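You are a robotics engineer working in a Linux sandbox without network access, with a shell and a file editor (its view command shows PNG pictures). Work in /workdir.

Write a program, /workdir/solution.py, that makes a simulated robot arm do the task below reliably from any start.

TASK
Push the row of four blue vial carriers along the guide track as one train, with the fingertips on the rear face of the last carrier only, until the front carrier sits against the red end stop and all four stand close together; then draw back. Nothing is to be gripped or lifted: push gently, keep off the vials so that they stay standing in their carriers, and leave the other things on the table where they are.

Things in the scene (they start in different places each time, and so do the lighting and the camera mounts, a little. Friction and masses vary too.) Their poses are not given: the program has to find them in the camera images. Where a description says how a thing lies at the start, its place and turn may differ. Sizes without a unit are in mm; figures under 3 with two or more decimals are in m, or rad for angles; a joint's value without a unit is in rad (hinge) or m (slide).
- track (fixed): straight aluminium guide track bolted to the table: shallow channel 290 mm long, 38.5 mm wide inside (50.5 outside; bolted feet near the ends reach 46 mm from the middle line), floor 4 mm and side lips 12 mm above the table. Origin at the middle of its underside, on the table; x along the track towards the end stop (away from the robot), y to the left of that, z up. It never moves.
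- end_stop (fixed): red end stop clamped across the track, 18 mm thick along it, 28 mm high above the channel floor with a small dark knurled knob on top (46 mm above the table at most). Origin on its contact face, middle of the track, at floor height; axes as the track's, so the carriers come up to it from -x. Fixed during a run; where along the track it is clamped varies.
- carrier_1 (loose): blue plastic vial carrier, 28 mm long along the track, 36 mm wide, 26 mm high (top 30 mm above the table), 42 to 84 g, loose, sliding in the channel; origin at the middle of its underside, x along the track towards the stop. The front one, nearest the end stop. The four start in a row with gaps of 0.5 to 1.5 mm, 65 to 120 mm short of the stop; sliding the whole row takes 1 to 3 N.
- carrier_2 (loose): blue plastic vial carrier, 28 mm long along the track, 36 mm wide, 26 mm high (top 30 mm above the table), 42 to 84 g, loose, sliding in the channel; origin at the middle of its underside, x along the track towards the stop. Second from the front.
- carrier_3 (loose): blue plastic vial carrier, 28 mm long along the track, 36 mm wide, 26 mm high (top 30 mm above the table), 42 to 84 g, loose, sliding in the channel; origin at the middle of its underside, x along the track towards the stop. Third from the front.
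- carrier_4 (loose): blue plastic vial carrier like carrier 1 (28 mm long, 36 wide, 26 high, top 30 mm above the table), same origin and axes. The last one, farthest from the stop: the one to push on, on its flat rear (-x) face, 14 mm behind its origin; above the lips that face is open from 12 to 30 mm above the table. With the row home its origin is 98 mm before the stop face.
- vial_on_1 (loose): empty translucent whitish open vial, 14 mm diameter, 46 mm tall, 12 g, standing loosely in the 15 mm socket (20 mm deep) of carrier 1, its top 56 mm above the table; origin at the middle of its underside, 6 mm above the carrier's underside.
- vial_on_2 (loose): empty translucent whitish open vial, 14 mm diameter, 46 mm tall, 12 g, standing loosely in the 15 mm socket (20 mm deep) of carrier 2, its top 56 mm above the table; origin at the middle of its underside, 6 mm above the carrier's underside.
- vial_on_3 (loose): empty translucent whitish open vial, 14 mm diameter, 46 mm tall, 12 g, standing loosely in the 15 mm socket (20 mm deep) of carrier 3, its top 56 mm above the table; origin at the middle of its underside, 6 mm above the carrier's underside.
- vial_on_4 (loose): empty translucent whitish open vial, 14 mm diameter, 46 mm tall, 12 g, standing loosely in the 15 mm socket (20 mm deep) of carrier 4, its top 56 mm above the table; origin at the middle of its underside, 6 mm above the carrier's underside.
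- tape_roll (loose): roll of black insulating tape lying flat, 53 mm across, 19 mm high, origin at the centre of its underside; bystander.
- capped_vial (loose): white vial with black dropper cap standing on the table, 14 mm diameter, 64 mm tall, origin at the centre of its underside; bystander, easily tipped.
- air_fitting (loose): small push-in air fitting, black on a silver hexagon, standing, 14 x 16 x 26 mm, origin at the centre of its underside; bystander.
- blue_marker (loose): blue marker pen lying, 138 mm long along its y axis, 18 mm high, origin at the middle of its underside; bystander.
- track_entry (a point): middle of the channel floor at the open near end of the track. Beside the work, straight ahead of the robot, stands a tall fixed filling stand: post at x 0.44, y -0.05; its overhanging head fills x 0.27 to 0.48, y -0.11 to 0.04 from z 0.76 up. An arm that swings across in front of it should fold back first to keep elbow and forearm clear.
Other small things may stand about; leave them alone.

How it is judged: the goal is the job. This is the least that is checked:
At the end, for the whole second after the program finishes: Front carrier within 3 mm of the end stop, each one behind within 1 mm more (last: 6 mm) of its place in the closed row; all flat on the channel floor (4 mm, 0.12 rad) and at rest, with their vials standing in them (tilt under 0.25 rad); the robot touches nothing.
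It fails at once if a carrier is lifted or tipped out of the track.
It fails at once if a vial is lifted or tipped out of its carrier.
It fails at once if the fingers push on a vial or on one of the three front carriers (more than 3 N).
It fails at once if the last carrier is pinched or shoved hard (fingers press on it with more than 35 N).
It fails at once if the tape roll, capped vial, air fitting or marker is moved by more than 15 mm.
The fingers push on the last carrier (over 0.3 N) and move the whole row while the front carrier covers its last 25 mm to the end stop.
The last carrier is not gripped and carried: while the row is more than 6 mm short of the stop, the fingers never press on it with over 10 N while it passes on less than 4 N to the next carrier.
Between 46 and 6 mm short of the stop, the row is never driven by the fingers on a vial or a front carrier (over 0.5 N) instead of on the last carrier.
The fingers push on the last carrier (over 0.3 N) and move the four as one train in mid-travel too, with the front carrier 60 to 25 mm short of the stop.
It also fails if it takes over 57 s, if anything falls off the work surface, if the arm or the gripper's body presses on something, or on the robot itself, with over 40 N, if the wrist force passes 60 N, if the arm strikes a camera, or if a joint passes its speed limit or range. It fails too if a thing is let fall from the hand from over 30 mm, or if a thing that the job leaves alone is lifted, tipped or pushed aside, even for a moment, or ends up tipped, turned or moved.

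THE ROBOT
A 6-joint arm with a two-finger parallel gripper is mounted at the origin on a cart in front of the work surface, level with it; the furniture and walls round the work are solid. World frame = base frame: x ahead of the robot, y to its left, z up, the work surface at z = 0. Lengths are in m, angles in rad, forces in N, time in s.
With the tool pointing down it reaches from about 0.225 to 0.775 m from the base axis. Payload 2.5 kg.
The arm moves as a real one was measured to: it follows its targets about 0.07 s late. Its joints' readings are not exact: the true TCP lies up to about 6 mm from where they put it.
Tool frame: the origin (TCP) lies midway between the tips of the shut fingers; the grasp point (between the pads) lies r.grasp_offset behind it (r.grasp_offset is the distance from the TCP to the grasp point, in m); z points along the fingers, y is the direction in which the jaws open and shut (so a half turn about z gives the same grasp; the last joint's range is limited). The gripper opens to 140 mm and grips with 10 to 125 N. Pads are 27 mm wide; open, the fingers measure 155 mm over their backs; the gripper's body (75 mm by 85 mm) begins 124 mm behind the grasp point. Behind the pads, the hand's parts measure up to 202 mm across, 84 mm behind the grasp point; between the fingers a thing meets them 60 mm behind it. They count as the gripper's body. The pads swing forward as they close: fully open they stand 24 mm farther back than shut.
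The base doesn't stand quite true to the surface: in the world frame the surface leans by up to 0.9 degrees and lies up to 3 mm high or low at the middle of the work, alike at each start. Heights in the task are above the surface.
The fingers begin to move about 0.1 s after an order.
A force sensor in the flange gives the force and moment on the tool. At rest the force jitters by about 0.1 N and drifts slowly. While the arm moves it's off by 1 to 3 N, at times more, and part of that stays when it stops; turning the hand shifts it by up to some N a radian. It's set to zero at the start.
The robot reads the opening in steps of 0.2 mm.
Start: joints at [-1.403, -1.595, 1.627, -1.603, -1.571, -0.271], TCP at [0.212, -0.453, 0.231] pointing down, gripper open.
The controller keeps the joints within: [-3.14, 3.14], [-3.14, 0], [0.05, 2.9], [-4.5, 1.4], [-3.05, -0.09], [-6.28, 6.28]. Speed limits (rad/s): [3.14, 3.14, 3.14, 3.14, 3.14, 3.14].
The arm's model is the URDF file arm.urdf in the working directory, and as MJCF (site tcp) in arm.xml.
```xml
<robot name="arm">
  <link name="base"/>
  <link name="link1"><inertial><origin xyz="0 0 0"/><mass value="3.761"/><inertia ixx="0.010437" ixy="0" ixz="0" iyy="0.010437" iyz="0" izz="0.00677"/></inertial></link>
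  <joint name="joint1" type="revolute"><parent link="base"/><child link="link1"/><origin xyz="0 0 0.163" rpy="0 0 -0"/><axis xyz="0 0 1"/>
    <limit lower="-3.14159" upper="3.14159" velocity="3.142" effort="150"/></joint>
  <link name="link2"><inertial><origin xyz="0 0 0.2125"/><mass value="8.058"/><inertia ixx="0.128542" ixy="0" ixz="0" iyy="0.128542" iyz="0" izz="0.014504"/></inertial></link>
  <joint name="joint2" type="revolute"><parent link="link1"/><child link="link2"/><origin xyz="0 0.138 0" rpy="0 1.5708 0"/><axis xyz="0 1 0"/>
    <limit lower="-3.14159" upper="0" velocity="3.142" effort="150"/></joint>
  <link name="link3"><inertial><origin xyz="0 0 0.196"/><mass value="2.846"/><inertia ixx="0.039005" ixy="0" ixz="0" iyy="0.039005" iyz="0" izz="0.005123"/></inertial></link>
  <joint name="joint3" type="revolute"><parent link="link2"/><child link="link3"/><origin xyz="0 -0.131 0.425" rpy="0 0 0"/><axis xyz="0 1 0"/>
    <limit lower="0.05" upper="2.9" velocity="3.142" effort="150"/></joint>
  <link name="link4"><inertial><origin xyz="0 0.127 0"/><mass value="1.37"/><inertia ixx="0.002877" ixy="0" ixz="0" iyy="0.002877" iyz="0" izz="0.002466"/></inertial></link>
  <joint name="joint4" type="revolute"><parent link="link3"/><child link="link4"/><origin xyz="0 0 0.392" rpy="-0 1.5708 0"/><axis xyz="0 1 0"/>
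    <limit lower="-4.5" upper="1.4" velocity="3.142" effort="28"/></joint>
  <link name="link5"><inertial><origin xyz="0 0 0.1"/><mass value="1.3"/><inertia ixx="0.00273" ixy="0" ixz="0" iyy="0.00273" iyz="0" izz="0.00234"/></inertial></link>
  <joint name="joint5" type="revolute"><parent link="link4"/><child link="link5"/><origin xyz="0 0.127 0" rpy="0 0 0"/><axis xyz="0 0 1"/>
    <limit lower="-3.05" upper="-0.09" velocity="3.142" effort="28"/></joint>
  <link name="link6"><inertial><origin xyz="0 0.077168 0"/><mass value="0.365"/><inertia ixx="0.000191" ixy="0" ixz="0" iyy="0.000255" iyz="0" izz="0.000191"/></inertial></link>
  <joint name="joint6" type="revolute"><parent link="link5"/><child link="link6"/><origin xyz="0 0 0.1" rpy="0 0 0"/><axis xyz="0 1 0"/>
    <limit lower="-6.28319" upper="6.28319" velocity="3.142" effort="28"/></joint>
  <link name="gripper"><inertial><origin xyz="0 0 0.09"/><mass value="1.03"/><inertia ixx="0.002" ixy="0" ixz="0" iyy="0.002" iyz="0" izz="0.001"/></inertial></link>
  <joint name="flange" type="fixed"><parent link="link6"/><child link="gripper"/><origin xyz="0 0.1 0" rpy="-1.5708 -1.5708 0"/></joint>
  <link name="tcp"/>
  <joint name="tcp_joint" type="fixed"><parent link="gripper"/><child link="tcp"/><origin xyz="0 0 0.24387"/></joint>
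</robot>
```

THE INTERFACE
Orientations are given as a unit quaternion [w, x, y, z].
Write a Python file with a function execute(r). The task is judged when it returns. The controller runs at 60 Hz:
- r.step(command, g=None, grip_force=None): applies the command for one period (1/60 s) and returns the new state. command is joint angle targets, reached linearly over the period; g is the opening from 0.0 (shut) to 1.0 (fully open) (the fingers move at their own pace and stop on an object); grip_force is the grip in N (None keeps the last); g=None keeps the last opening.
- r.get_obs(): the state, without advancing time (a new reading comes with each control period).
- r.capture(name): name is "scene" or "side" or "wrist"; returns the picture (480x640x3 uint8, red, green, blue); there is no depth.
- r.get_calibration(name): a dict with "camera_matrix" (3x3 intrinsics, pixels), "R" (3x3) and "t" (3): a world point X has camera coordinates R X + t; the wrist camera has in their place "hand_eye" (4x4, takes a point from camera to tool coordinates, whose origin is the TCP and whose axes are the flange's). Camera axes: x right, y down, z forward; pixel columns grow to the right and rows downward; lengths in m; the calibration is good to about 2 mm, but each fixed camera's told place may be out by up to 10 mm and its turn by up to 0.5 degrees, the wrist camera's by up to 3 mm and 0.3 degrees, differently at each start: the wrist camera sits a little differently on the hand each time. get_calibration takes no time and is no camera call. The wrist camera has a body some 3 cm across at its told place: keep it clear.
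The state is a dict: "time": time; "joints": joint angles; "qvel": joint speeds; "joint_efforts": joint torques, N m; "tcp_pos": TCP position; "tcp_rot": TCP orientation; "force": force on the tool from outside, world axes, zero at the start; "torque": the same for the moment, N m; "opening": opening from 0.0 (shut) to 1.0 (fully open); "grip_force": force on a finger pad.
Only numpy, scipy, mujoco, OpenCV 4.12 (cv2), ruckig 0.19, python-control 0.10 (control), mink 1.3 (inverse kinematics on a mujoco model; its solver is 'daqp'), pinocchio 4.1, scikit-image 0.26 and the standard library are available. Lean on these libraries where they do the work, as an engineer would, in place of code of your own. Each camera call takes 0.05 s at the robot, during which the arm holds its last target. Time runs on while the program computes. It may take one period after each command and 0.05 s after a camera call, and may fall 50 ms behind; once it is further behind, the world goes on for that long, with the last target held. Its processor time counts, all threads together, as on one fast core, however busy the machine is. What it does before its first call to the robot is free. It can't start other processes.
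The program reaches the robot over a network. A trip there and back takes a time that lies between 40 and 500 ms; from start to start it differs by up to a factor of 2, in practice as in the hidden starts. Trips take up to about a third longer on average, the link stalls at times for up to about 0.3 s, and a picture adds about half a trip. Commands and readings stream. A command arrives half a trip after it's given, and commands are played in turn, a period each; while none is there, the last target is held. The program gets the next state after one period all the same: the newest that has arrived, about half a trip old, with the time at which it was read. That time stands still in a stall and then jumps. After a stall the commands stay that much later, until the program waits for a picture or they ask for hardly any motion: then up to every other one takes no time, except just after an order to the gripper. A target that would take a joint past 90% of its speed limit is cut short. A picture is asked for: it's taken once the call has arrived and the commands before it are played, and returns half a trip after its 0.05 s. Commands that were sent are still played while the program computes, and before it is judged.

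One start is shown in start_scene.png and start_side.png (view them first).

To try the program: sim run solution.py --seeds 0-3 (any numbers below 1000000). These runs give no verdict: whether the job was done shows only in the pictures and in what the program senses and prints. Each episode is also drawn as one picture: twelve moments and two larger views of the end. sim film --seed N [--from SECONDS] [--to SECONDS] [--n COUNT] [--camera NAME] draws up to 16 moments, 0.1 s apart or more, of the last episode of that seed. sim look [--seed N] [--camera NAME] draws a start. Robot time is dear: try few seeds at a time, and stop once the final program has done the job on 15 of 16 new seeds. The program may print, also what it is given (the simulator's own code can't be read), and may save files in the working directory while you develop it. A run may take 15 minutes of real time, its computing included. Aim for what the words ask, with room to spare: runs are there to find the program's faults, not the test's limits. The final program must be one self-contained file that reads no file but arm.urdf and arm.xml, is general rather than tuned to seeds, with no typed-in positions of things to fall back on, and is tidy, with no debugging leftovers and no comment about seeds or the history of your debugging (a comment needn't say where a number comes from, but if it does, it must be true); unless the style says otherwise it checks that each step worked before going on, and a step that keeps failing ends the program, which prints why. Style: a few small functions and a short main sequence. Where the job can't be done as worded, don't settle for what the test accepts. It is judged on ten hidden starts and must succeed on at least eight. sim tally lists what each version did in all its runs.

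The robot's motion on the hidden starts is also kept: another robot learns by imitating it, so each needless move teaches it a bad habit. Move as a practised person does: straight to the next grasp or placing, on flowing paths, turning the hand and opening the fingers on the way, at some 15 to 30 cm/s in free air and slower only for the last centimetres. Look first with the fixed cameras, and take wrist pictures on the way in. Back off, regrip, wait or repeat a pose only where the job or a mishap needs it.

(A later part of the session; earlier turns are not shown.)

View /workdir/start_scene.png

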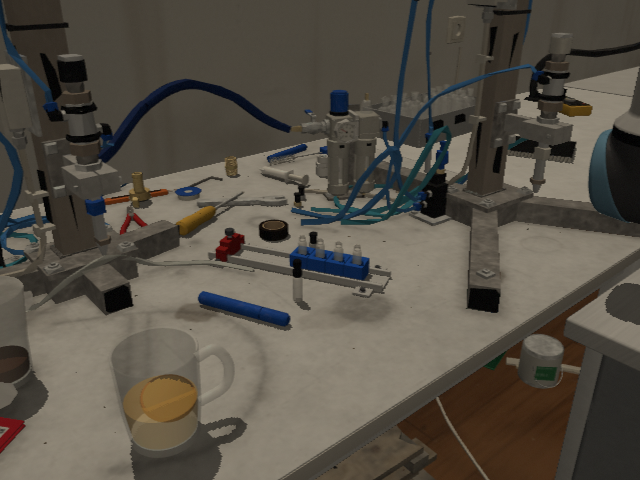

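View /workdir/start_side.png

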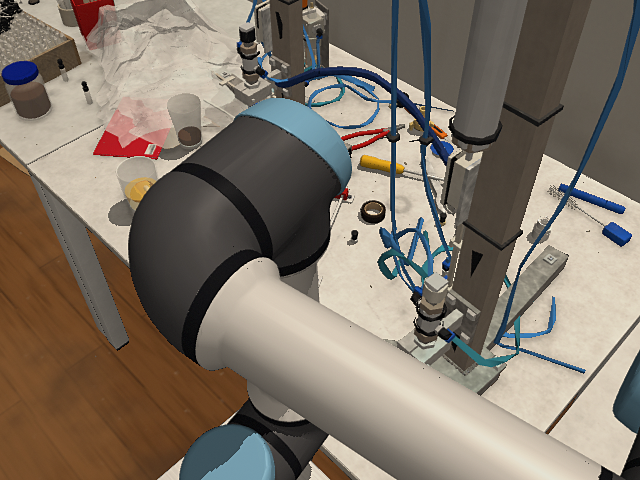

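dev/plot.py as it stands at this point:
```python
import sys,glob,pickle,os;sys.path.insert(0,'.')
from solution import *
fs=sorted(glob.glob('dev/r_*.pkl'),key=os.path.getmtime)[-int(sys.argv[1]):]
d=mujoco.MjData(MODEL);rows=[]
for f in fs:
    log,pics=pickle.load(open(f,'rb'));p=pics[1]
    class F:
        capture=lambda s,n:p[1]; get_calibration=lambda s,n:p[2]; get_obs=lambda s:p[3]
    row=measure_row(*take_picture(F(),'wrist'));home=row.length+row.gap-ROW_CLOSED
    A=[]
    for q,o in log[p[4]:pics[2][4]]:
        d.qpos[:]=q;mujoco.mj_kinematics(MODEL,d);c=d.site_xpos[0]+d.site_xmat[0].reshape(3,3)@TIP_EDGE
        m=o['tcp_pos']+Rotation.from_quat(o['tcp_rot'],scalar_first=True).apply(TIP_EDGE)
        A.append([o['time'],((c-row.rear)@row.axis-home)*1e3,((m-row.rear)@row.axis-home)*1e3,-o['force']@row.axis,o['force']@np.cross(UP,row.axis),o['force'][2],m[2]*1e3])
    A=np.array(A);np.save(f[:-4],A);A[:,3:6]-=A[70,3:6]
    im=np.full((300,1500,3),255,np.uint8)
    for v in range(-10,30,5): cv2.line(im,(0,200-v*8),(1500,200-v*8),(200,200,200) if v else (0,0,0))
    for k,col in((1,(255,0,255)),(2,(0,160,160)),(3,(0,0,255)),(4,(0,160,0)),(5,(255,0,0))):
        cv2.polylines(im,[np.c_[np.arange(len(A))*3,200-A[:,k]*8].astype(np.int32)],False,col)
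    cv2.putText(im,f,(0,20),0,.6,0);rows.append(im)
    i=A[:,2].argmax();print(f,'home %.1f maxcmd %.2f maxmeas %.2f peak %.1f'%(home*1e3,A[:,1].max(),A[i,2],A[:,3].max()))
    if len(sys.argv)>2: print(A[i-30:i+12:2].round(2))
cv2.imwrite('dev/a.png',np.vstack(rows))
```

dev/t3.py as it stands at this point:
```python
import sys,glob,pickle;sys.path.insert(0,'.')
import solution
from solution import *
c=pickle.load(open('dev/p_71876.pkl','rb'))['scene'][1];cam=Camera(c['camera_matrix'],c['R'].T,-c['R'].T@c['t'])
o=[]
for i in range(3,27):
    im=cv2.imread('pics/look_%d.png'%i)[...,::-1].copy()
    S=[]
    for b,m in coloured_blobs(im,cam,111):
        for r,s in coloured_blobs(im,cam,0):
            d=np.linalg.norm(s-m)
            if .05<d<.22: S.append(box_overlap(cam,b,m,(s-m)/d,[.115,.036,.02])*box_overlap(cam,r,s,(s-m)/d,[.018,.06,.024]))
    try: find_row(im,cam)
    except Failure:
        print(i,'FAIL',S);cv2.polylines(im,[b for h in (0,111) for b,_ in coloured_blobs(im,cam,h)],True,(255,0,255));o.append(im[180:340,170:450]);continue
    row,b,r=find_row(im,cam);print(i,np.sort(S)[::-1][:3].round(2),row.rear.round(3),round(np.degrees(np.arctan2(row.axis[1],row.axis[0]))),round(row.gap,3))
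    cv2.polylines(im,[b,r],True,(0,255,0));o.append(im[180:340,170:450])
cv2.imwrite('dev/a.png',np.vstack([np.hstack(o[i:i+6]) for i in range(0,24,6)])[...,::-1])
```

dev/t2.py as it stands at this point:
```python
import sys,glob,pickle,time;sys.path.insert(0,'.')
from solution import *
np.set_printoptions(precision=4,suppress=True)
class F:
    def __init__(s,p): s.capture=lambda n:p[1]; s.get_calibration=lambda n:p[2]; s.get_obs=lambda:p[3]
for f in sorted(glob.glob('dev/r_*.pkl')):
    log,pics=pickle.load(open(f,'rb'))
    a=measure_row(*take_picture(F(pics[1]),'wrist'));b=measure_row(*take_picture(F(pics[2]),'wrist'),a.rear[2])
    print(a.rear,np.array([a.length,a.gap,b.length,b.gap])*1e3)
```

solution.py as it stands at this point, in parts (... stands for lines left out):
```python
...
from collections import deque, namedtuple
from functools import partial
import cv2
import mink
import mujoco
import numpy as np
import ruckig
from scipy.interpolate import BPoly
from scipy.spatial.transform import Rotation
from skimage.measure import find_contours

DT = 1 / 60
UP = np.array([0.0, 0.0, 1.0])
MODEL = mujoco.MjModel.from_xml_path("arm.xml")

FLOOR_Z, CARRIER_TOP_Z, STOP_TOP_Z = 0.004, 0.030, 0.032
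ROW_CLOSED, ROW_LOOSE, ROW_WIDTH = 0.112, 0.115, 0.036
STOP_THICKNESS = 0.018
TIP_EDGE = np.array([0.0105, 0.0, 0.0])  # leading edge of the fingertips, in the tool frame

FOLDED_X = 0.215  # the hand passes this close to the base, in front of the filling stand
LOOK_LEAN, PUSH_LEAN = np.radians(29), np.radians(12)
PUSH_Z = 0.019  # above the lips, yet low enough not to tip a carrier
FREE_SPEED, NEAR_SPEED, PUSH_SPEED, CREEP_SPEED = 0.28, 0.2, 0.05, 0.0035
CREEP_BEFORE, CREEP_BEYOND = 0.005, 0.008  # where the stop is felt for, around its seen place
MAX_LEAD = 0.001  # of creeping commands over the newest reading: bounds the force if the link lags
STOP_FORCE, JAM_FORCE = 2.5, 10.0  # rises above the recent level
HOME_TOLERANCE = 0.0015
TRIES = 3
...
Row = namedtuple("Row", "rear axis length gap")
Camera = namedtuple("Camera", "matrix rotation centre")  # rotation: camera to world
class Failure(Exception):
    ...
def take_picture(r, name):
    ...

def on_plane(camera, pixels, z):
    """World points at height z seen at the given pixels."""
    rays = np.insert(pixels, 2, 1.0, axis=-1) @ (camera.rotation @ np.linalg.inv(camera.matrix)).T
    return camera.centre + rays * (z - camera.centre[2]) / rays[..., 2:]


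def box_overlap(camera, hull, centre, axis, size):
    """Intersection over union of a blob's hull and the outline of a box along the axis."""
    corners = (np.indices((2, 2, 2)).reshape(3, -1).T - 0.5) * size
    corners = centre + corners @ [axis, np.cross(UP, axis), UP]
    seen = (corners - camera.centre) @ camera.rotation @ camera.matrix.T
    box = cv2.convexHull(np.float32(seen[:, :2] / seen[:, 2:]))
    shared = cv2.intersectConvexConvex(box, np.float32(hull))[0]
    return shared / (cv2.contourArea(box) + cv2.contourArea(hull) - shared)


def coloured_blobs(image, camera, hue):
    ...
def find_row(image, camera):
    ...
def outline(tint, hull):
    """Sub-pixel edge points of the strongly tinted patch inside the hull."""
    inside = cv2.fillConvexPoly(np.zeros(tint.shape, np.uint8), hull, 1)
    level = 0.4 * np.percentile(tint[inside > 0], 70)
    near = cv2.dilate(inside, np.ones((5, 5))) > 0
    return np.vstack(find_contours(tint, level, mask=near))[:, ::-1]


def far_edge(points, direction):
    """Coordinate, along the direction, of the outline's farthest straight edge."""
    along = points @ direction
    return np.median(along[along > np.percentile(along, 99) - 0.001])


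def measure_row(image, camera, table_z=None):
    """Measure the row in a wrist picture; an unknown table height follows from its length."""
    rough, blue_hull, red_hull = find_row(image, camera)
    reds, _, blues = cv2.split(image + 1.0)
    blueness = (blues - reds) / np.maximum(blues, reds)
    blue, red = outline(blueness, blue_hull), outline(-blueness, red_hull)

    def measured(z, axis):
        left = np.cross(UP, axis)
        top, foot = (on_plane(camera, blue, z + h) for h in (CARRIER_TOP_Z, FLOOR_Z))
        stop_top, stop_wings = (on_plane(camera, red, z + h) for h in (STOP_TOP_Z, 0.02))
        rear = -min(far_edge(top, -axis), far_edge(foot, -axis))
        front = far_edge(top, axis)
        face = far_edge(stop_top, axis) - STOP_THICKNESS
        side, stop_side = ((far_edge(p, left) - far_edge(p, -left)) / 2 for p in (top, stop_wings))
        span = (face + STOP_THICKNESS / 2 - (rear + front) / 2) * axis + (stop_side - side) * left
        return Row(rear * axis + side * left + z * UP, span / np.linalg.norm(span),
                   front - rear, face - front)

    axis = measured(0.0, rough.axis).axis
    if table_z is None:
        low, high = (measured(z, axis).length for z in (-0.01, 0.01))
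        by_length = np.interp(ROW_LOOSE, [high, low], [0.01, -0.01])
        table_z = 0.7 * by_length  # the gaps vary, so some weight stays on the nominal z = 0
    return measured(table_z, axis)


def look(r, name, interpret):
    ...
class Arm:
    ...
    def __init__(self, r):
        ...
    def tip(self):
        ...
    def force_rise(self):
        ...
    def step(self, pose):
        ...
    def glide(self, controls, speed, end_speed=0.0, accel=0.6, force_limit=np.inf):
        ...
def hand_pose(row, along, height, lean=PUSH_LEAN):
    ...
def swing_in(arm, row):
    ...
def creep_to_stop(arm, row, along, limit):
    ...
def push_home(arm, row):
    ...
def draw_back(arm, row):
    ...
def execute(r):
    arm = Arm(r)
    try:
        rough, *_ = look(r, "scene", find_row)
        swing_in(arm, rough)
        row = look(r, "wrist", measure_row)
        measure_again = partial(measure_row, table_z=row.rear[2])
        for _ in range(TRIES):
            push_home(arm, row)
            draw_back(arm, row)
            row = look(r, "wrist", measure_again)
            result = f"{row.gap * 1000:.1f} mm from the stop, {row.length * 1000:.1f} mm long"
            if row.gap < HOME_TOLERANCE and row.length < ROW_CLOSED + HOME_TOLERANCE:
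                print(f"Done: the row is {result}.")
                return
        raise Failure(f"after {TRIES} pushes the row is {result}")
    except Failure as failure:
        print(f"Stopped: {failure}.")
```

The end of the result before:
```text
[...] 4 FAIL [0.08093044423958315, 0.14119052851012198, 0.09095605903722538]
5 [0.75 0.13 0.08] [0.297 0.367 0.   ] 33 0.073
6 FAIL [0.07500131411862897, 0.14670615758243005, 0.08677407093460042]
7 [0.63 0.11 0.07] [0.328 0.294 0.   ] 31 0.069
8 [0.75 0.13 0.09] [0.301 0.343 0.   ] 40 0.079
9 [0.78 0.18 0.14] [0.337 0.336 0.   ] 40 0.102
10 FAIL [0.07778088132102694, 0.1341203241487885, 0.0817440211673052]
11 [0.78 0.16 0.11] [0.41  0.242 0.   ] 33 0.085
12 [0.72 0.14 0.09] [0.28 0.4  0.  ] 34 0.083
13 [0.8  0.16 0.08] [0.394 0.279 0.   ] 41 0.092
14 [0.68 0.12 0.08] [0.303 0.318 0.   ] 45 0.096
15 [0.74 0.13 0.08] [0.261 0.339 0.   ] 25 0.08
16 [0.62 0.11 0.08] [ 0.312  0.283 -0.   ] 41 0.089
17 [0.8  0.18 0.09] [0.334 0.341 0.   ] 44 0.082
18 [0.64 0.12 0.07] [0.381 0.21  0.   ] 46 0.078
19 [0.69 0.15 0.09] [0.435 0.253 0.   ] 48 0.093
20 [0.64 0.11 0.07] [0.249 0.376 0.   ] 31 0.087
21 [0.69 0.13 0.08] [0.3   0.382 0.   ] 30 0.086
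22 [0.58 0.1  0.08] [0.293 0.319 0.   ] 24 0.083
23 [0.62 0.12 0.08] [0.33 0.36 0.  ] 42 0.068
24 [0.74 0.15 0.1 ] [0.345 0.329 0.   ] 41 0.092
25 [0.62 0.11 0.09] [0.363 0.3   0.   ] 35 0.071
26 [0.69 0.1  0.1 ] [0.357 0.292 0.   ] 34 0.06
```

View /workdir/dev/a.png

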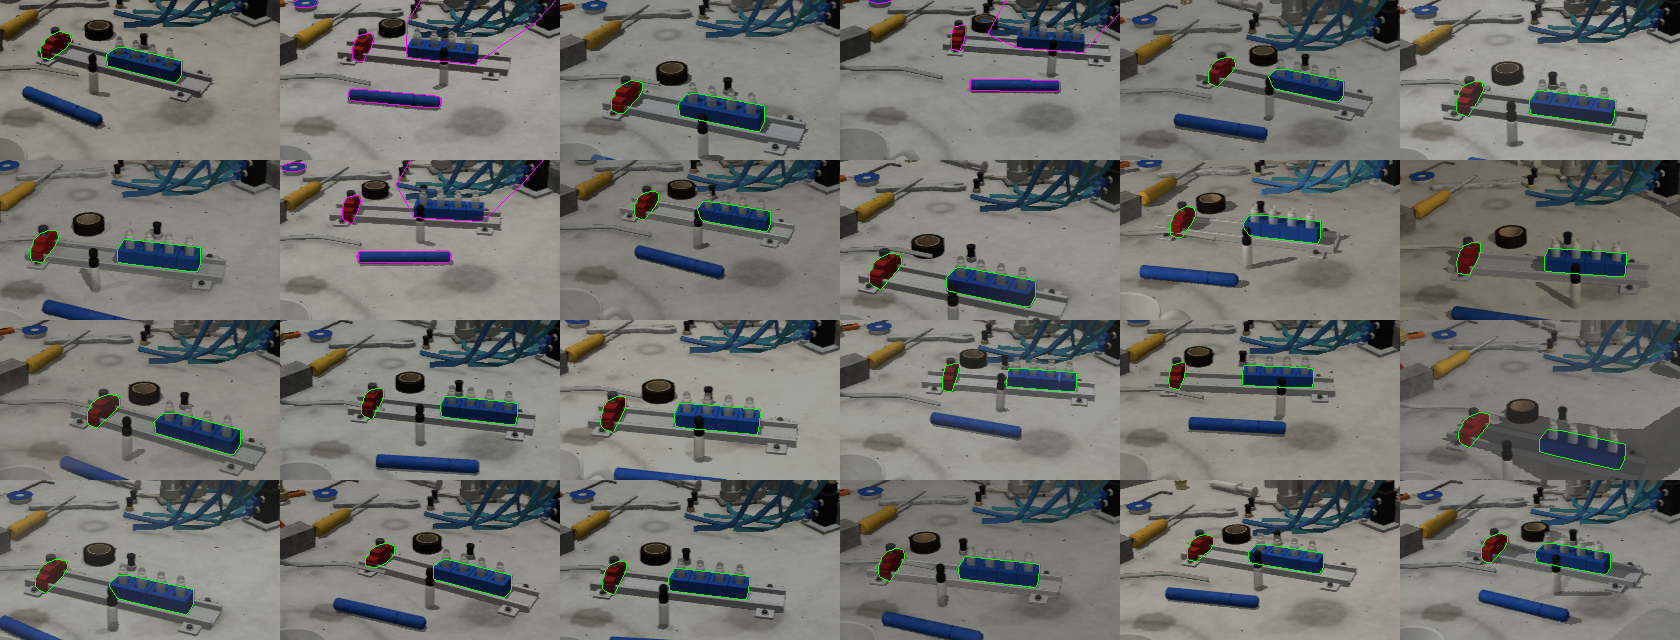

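```bash
cd /workdir; python3 - <<'E'
s=open('solution.py').read()
def rep(a,b):
    global s
    assert a in s,a
    s=s.replace(a,b)
rep(s[s.index("def box_overlap"):s.index("def far_edge")],'''def project(camera, points):
    """Pixels at which the given world points are seen."""
    seen = (points - camera.centre) @ (camera.rotation @ camera.matrix.T)
    return seen[..., :2] / seen[..., 2:]


def grid(*values):
    """All combinations of the values, one to a line."""
    return np.stack(np.meshgrid(*values), axis=-1).reshape(-1, len(values))


def colour_mask(image, hue):
    """1 where the picture has the given OpenCV hue, else 0."""
    h, s, v = cv2.split(cv2.cvtColor(image, cv2.COLOR_RGB2HSV).astype(np.int32))
    return np.uint8((abs((h - hue + 90) % 180 - 90) < 9) & (s > 65) & (s * v > 14 * 255))


def stop_candidates(image, camera):
    """Yield the convex hull and the rough middle of each red patch about as large as the stop."""
    red = cv2.morphologyEx(colour_mask(image, RED), cv2.MORPH_CLOSE, np.ones((5, 5)))
    for contour in cv2.findContours(red, cv2.RETR_EXTERNAL, cv2.CHAIN_APPROX_SIMPLE)[0]:
        hull = cv2.convexHull(contour)
        m = cv2.moments(hull)
        if m["m00"] > 100:
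            middle = on_plane(camera, np.array([m["m10"], m["m01"]]) / m["m00"], MIDDLE_Z)
            area = m["m00"] * np.sum((middle - camera.centre) ** 2) / camera.matrix[0, 0] ** 2
            if 0.0005 < area < 0.004:
                yield hull, middle


def find_row(image, camera):
    """Search before each red patch for a row-sized blue box; return a rough Row and the stop's hull."""
    blue = colour_mask(image, BLUE)
    body = grid(np.linspace(-0.055, 0.055, 12), [-0.015, 0.015], [-0.006, 0.008])
    around = np.vstack([grid([-0.066, 0.066], [-0.008, 0.008], [0.0]),
                        grid([-0.03, 0.03], [-0.045, 0.045], [0.0])])
    best_score, best = 0.6, None
    for hull, stop in stop_candidates(image, camera):
        outwards = np.arctan2(stop[1], stop[0])
        yaw, distance = grid(outwards + np.radians(np.arange(-50, 51, 1.5)),
                             np.arange(0.057, 0.21, 0.003)).T
        turns = Rotation.from_euler("z", yaw[:, None]).as_matrix()
        middles = stop - distance[:, None] * turns[..., 0]

        def blue_share(offsets):
            pixels = project(camera, middles[:, None] + offsets @ turns.transpose(0, 2, 1))
            return cv2.remap(blue, np.float32(pixels), None, cv2.INTER_NEAREST).mean(axis=1)

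        scores = blue_share(body) - 0.3 * blue_share(around)
        i = scores.argmax()
        if scores[i] > best_score:
            axis, gap = turns[i, :, 0], distance[i] - (ROW_LOOSE + STOP_THICKNESS) / 2
            rear = middles[i] - axis * ROW_LOOSE / 2 - MIDDLE_Z * UP
            best_score, best = scores[i], (Row(rear, axis, ROW_LOOSE, gap), hull)
    if best is None:
        raise Failure("no row of blue carriers with a red stop in the picture")
    return best


def outline(tint, corners):
    """Sub-pixel edge points of the strongly tinted patch that lies about the corners' hull."""
    inside = np.zeros(tint.shape, np.uint8)
    cv2.fillConvexPoly(inside, cv2.convexHull(np.int32(corners)), 1)
    level = 0.4 * np.percentile(tint[inside > 0], 70)
    near = cv2.dilate(inside, np.ones((15, 15))) > 0
    return np.vstack(find_contours(tint, level, mask=near))[:, ::-1]


''')
rep('''    rough, blue_hull, red_hull = find_row(image, camera)
''','''    rough, stop_hull = find_row(image, camera)
    box = grid([0.0, ROW_LOOSE], [-ROW_WIDTH / 2, ROW_WIDTH / 2], [FLOOR_Z, CARRIER_TOP_Z])
    row_corners = project(camera, rough.rear + box @ [rough.axis, np.cross(UP, rough.axis), UP])
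''')
rep("outline(blueness, blue_hull), outline(-blueness, red_hull)","outline(blueness, row_corners), outline(-blueness, stop_hull)")
rep("(STOP_TOP_Z, 0.02))","(STOP_TOP_Z, MIDDLE_Z))")
rep("FLOOR_Z, CARRIER_TOP_Z, STOP_TOP_Z = 0.004, 0.030, 0.032","RED, BLUE = 0, 111\nFLOOR_Z, MIDDLE_Z, CARRIER_TOP_Z, STOP_TOP_Z = 0.004, 0.020, 0.030, 0.032")
rep("rough, *_ =","rough, _ =")
open('solution.py','w').write(s)
E
cat > dev/t3.py <<'E'
import sys,glob,pickle,time;sys.path.insert(0,'.')
exec(open('solution.py').read().replace("        i = scores.argmax()\n","        i = scores.argmax(); S.append(round(scores[i],2))\n"))
c=pickle.load(open('dev/p_71876.pkl','rb'))['scene'][1];cam=Camera(c['camera_matrix'],c['R'].T,-c['R'].T@c['t'])
o=[];a=int(sys.argv[1])
for i in range(a,a+24):
    im=cv2.imread('pics/look_%d.png'%i)[...,::-1].copy();S=[];t=time.process_time()
    row,r=find_row(im,cam);print(i,np.array(S),row.rear.round(3),round(np.degrees(np.arctan2(row.axis[1],row.axis[0]))),round(row.gap,3),round(time.process_time()-t,3))
    box = grid([0.0, ROW_LOOSE], [-ROW_WIDTH / 2, ROW_WIDTH / 2], [.012, CARRIER_TOP_Z])
    b=cv2.convexHull(np.int32(project(cam, row.rear + box @ [row.axis, np.cross(UP, row.axis), UP]).round()))
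    cv2.polylines(im,[b,r],True,(0,255,0));o.append(im[180:340,170:450])
cv2.imwrite('dev/a.png',np.vstack([np.hstack(o[i:i+6]) for i in range(0,24,6)])[...,::-1])
E
python3 dev/t3.py 3; python3 dev/t2.py
```

View /workdir/dev/a.png

```text
3 [0.   0.94 0.02] [0.42  0.305 0.   ] 25 0.093 0.065
4 [0.   0.92 0.02] [0.44  0.239 0.   ] 42 0.066 0.069
5 [0.25 0.92 0.  ] [0.294 0.37  0.   ] 32 0.075 0.054
6 [0.   0.85 0.  ] [0.424 0.158 0.   ] 44 0.081 0.06
7 [0.   0.85 0.06] [0.328 0.294 0.   ] 30 0.069 0.049
8 [0.12 0.92 0.  ] [0.306 0.349 0.   ] 39 0.072 0.047
9 [0.17 0.9  0.  ] [0.337 0.337 0.   ] 40 0.102 0.051
10 [0.   0.81 0.  ] [0.442 0.232 0.   ] 46 0.087 0.05
11 [0.   0.85 0.  ] [0.415 0.243 0.   ] 34 0.081 0.048
12 [0.27 0.85 0.02] [0.278 0.402 0.   ] 33 0.084 0.048
13 [0.02 0.88 0.02] [0.393 0.284 0.   ] 39 0.09 0.049
14 [0.17 0.83 0.02] [0.303 0.317 0.   ] 46 0.096 0.048
15 [0.06 0.85 0.  ] [0.261 0.344 0.   ] 24 0.078 0.05
16 [0.   0.88 0.02] [0.316 0.286 0.   ] 41 0.084 0.05
17 [0.85 0.  ] [0.333 0.344 0.   ] 43 0.081 0.036
18 [0.   0.83 0.02] [0.383 0.212 0.   ] 46 0.075 0.046
19 [0.   0.85 0.  ] [0.433 0.256 0.   ] 47 0.093 0.048
20 [0.29 0.81 0.02] [0.25  0.381 0.   ] 30 0.084 0.05
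21 [0.23 0.81 0.02] [0.304 0.386 0.   ] 30 0.081 0.049
22 [0.02 0.94 0.02] [0.297 0.324 0.   ] 23 0.078 0.049
23 [0.19 0.92 0.02] [0.332 0.365 0.   ] 41 0.063 0.048
24 [0.15 0.88 0.02] [0.344 0.329 0.   ] 41 0.093 0.048
25 [0.   0.81 0.17] [0.367 0.303 0.   ] 35 0.066 0.05
26 [0.   0.79 0.02] [0.358 0.296 0.   ] 33 0.057 0.05
[0.3838 0.3052 0.0067] [116.0061  82.3417 108.227   -0.7292]
[ 0.3436  0.3287 -0.0022] [114.6823  97.9796 119.8131  -8.0945]
[ 0.3513  0.2789 -0.0037] [114.4614 100.7281 119.0921  -7.5114]
```

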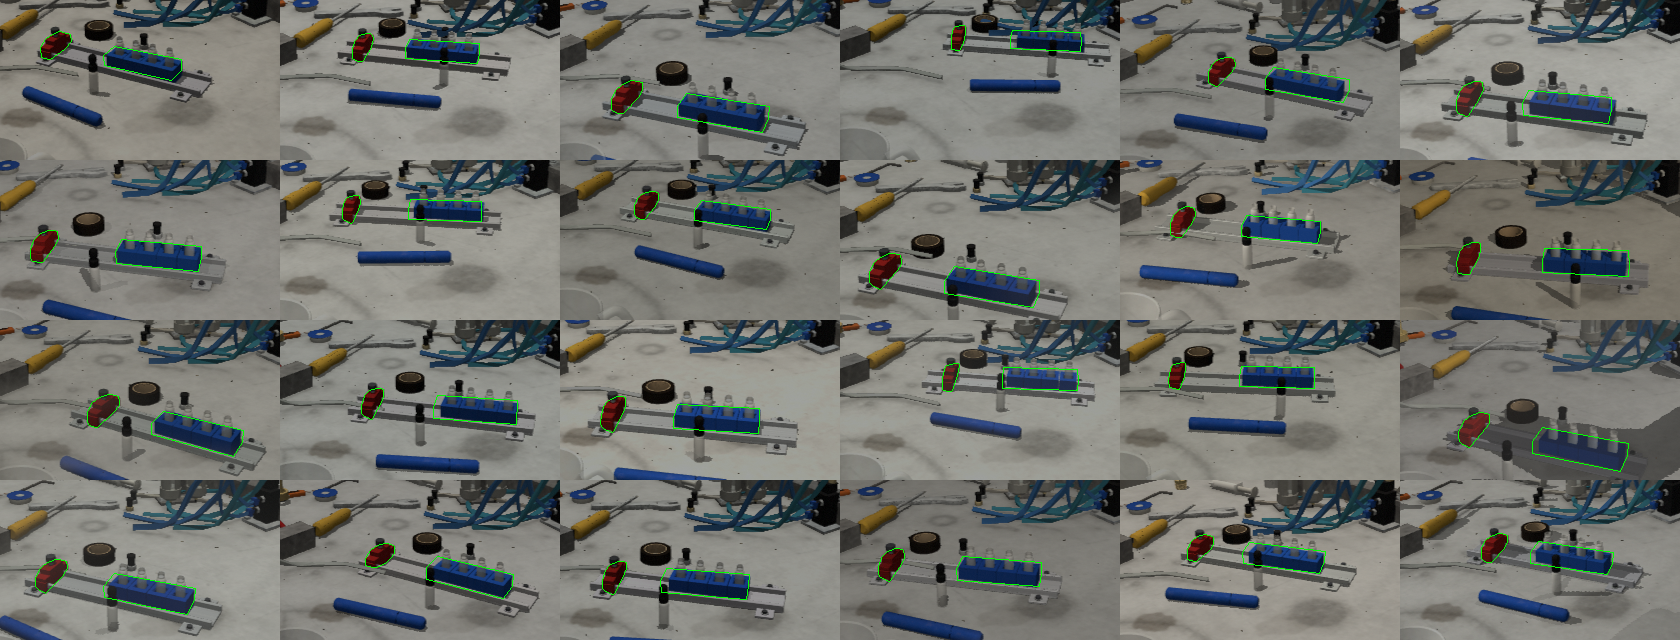

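```bash
cd /workdir; python3 - <<'E'
s=open('solution.py').read()
def rep(a,b):
    global s
    assert a in s,a
    s=s.replace(a,b)
rep(s[s.index("def outline"):s.index("def far_edge")],'''def outline(image, hue, corners):
    """Sub-pixel edge points of the RED or BLUE patch that lies about the corners' hull."""
    region = np.zeros(image.shape[:2], np.uint8)
    cv2.fillConvexPoly(region, cv2.convexHull(np.int32(corners)), 1)
    patch = colour_mask(image, hue) & cv2.dilate(region, np.ones((15, 15)))
    patch = cv2.morphologyEx(patch, cv2.MORPH_OPEN, np.ones((3, 3)))
    red, _, blue = cv2.split(np.float32(image))
    tint = (blue - red if hue == BLUE else red - blue) / np.maximum(blue, red).clip(40)
    level = 0.4 * np.median(tint[patch > 0])
    contours = find_contours(tint, level, mask=cv2.dilate(patch, np.ones((5, 5))) > 0)
    return np.vstack([contour for contour in contours if len(contour) > 15])[:, ::-1]


''')
rep('''    reds, _, blues = cv2.split(image + 1.0)
    blueness = (blues - reds) / np.maximum(blues, reds)
''','')
rep("outline(blueness, row_corners), outline(-blueness, stop_hull)","outline(image, BLUE, row_corners), outline(image, RED, stop_hull)")
open('solution.py','w').write(s)
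E
python3 dev/t2.py; (cat solution.py; echo TOUCH=False; cat dev/wrap.txt) > dev/run.py; sim run dev/run.py --seeds 103; sim run dev/run.py --seeds 107;sim run dev/run.py --seeds 117; sim run dev/run.py --seeds 109; python3 dev/plot.py 4
cat > dev/show.py <<'E'
import sys,glob,pickle,os;sys.path.insert(0,'.')
import solution
from solution import *
class F:
    def __init__(s,p): s.capture=lambda n:p[1]; s.get_calibration=lambda n:p[2]; s.get_obs=lambda:p[3]
O=[];_o=solution.outline
def o(*a): O.append(_o(*a));return O[-1]
solution.outline=o
cols=[]
for f in sorted(glob.glob('dev/r_*.pkl'),key=os.path.getmtime)[-int(sys.argv[1]):]:
    log,pics=pickle.load(open(f,'rb'));c=[];z=None
    for p in (pics[1],pics[-1]):
        O.clear();row=measure_row(*take_picture(F(p),'wrist'),z);z=row.rear[2]
        im=cv2.resize(p[1][:290,230:410],None,fx=2,fy=2,interpolation=cv2.INTER_LINEAR)
        for u,v in np.vstack(O): cv2.circle(im,(int((u-230)*2+1),int(v*2+1)),0,(0,255,0))
        c.append(im)
    print(f,round(z*1e3,1));cols.append(np.vstack(c))
cv2.imwrite('dev/b.png',np.hstack(cols)[...,::-1])
E
python3 dev/show.py 4
```

View /workdir/dev/a.png

View /workdir/dev/b.png

```text
[ 0.3904  0.3076 -0.0029] [114.5839  85.4136 111.6997  -0.2043]
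[ 0.3436  0.3287 -0.0022] [114.6835  97.979  112.1235  -0.4223]
[ 0.3512  0.2789 -0.0037] [114.4651 100.7189 111.8134  -0.4231]
seed 103: stopped at 4.89 s: the arm or the gripper's body pressed on something with over 40 N (gripper body/arm wrist3 on filler_2_c12) (4.89 s, 0.06 s of it while the program computed)
  peaks (forces smoothed over 0.04 s; joint_speed as a share of its limit): {'wrist_N': 56.69, 'joint_speed': 0.35}
seed 103 drawn, picture: /workdir/pics/film_11_103.png
1 run
seed 107: stopped at 5.64 s: the arm or the gripper's body pressed on something with over 40 N (arm forearm on filler_2_c21) (5.64 s, 0.07 s of it while the program computed)
  peaks (forces smoothed over 0.04 s; joint_speed as a share of its limit): {'wrist_N': 3.61, 'joint_speed': 0.37}
seed 107 drawn, picture: /workdir/pics/film_12_107.png
1 run
seed 117: ran (11.16 s, 0.12 s of it while the program computed)
  peaks (forces smoothed over 0.04 s; joint_speed as a share of its limit): {'wrist_N': 10.19, 'joint_speed': 0.47}
  printed:
    Done: the row is -0.1 mm from the stop, 111.2 mm long.
    /workdir/dev/r_66140.pkl
seed 117 drawn, picture: /workdir/pics/film_13_117.png
1 run
seed 109: ran (11.03 s)
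  peaks (forces smoothed over 0.04 s; joint_speed as a share of its limit): {'wrist_N': 8.64, 'joint_speed': 0.46}
  printed:
    Done: the row is -0.2 mm from the stop, 112.5 mm long.
    /workdir/dev/r_68036.pkl
seed 109 drawn, picture: /workdir/pics/film_14_109.png
1 run
dev/r_66860.pkl home 100.7 maxcmd 1.74 maxmeas 0.86 peak 15.2
dev/r_49892.pkl home 88.0 maxcmd 2.68 maxmeas 1.96 peak 12.2
dev/r_66140.pkl home 103.9 maxcmd -3.01 maxmeas -3.49 peak 9.1
dev/r_68036.pkl home 96.6 maxcmd -4.65 maxmeas -5.10 peak 7.2
dev/r_66860.pkl -2.2
dev/r_49892.pkl -2.9
dev/r_66140.pkl -2.5
dev/r_68036.pkl -2.6
```

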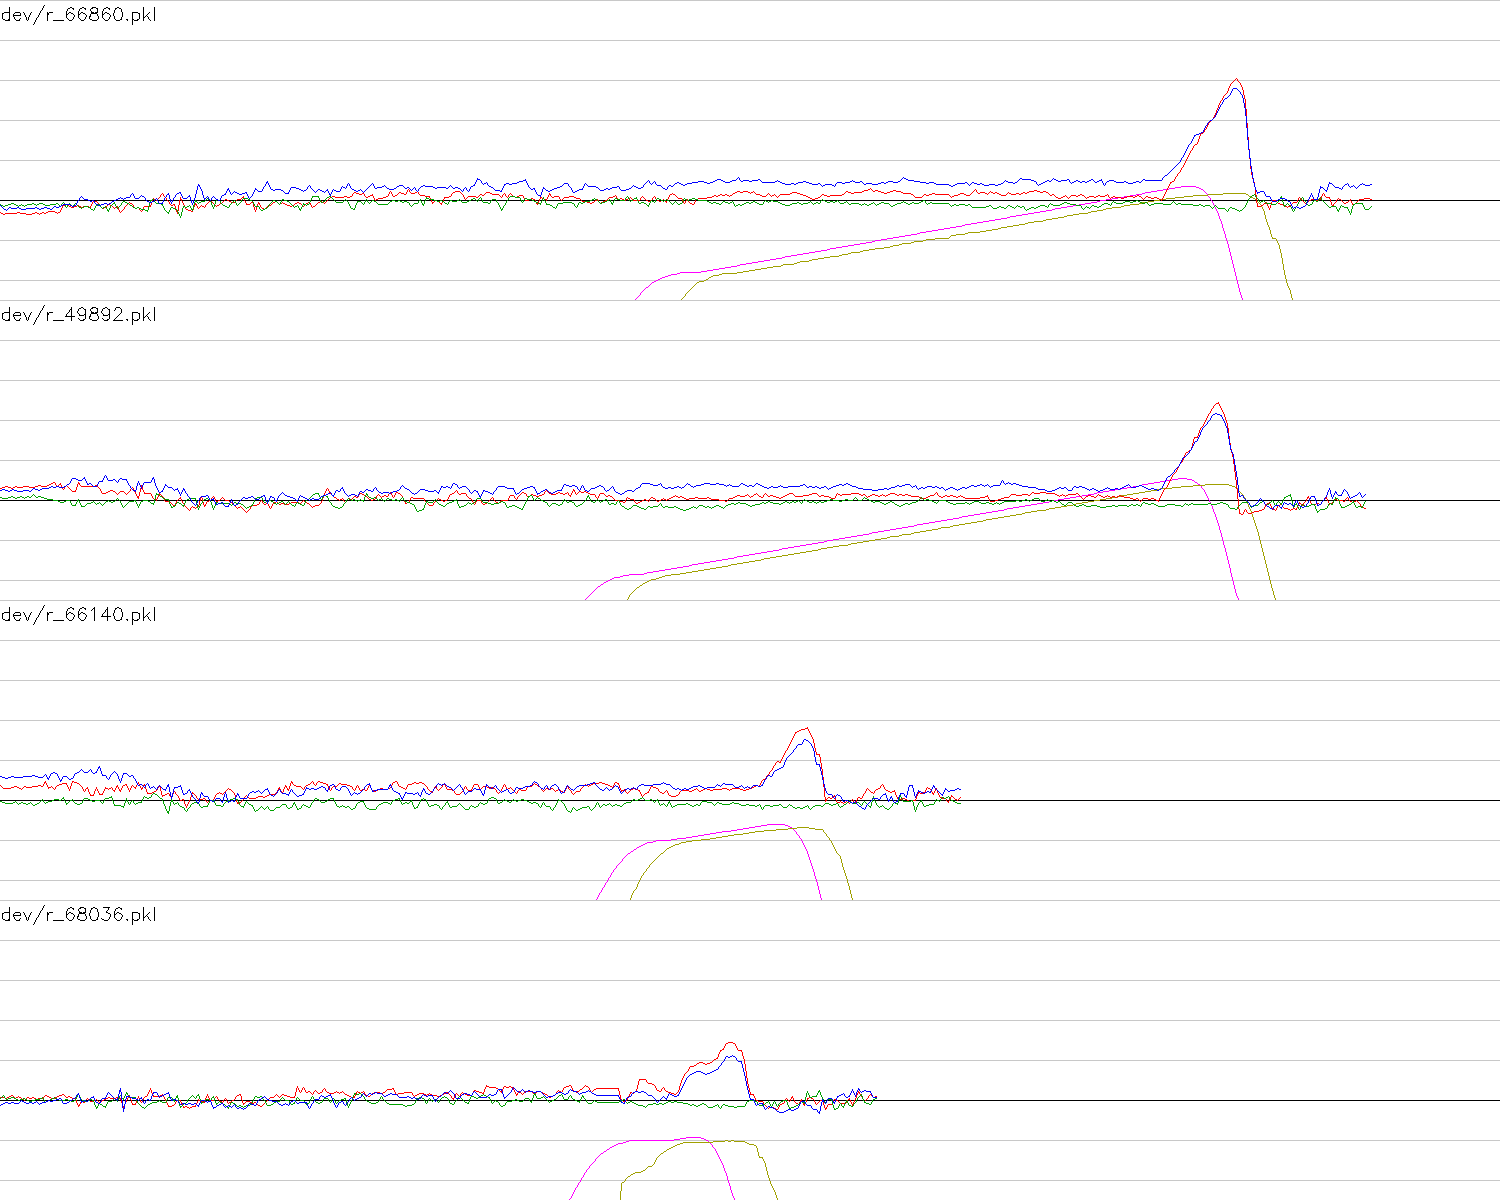

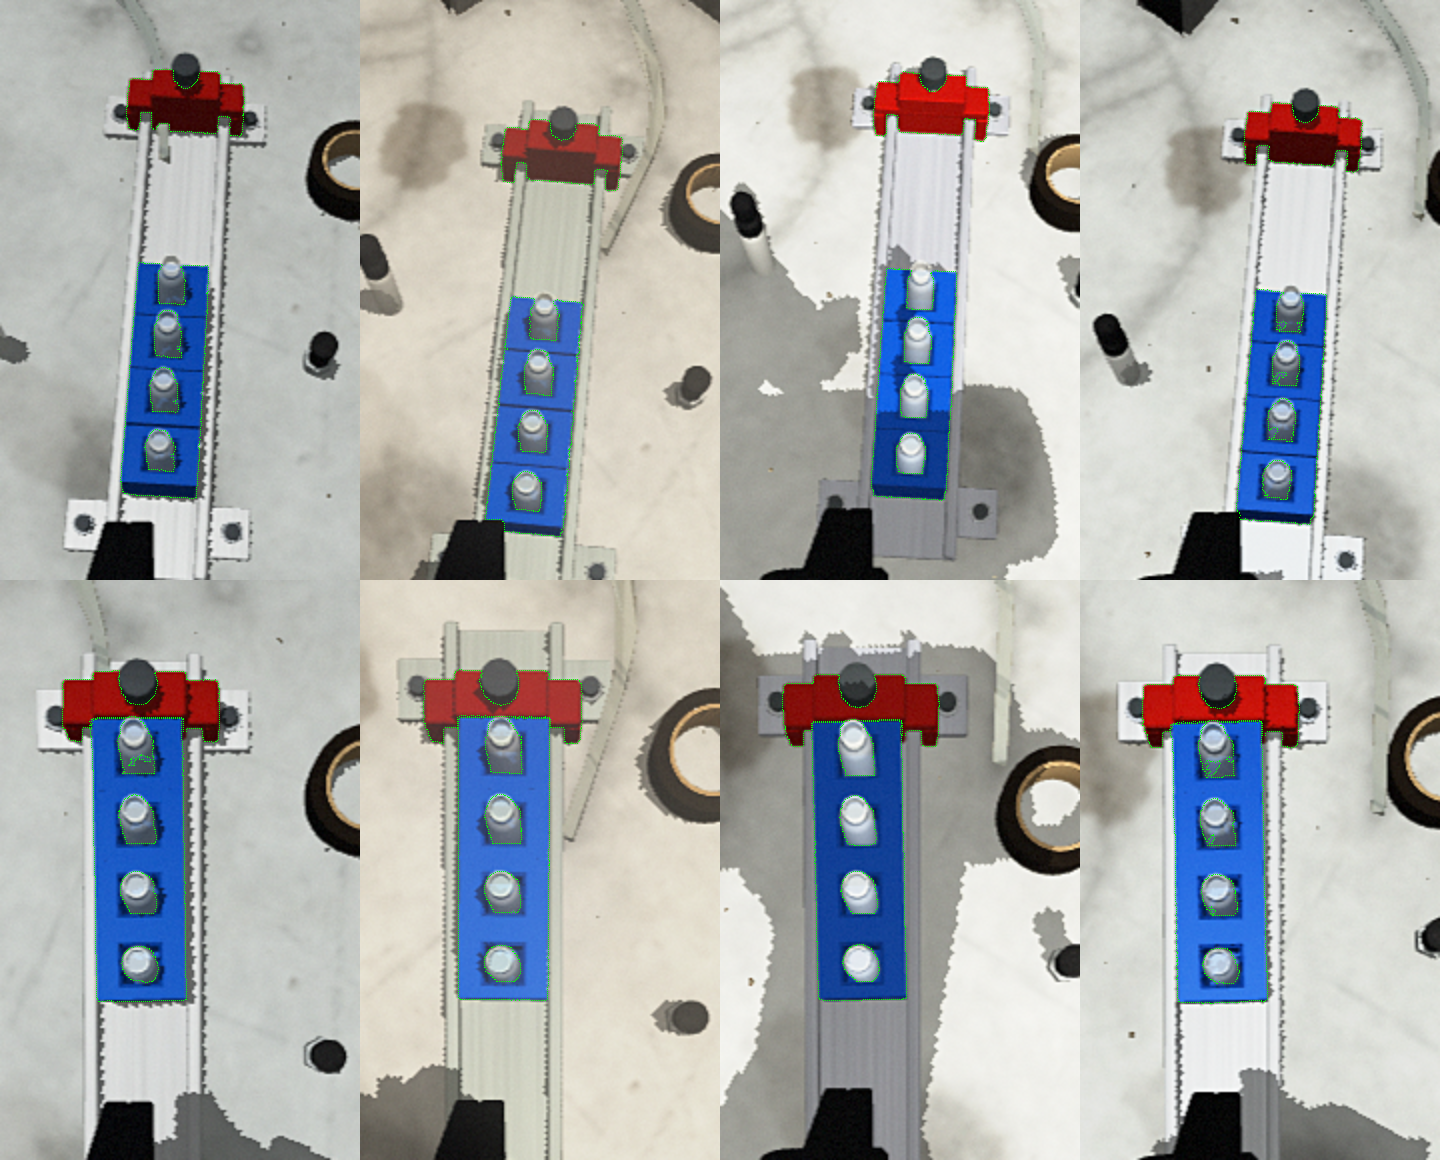

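View /workdir/pics/film_11_103.png

View /workdir/pics/film_12_107.png

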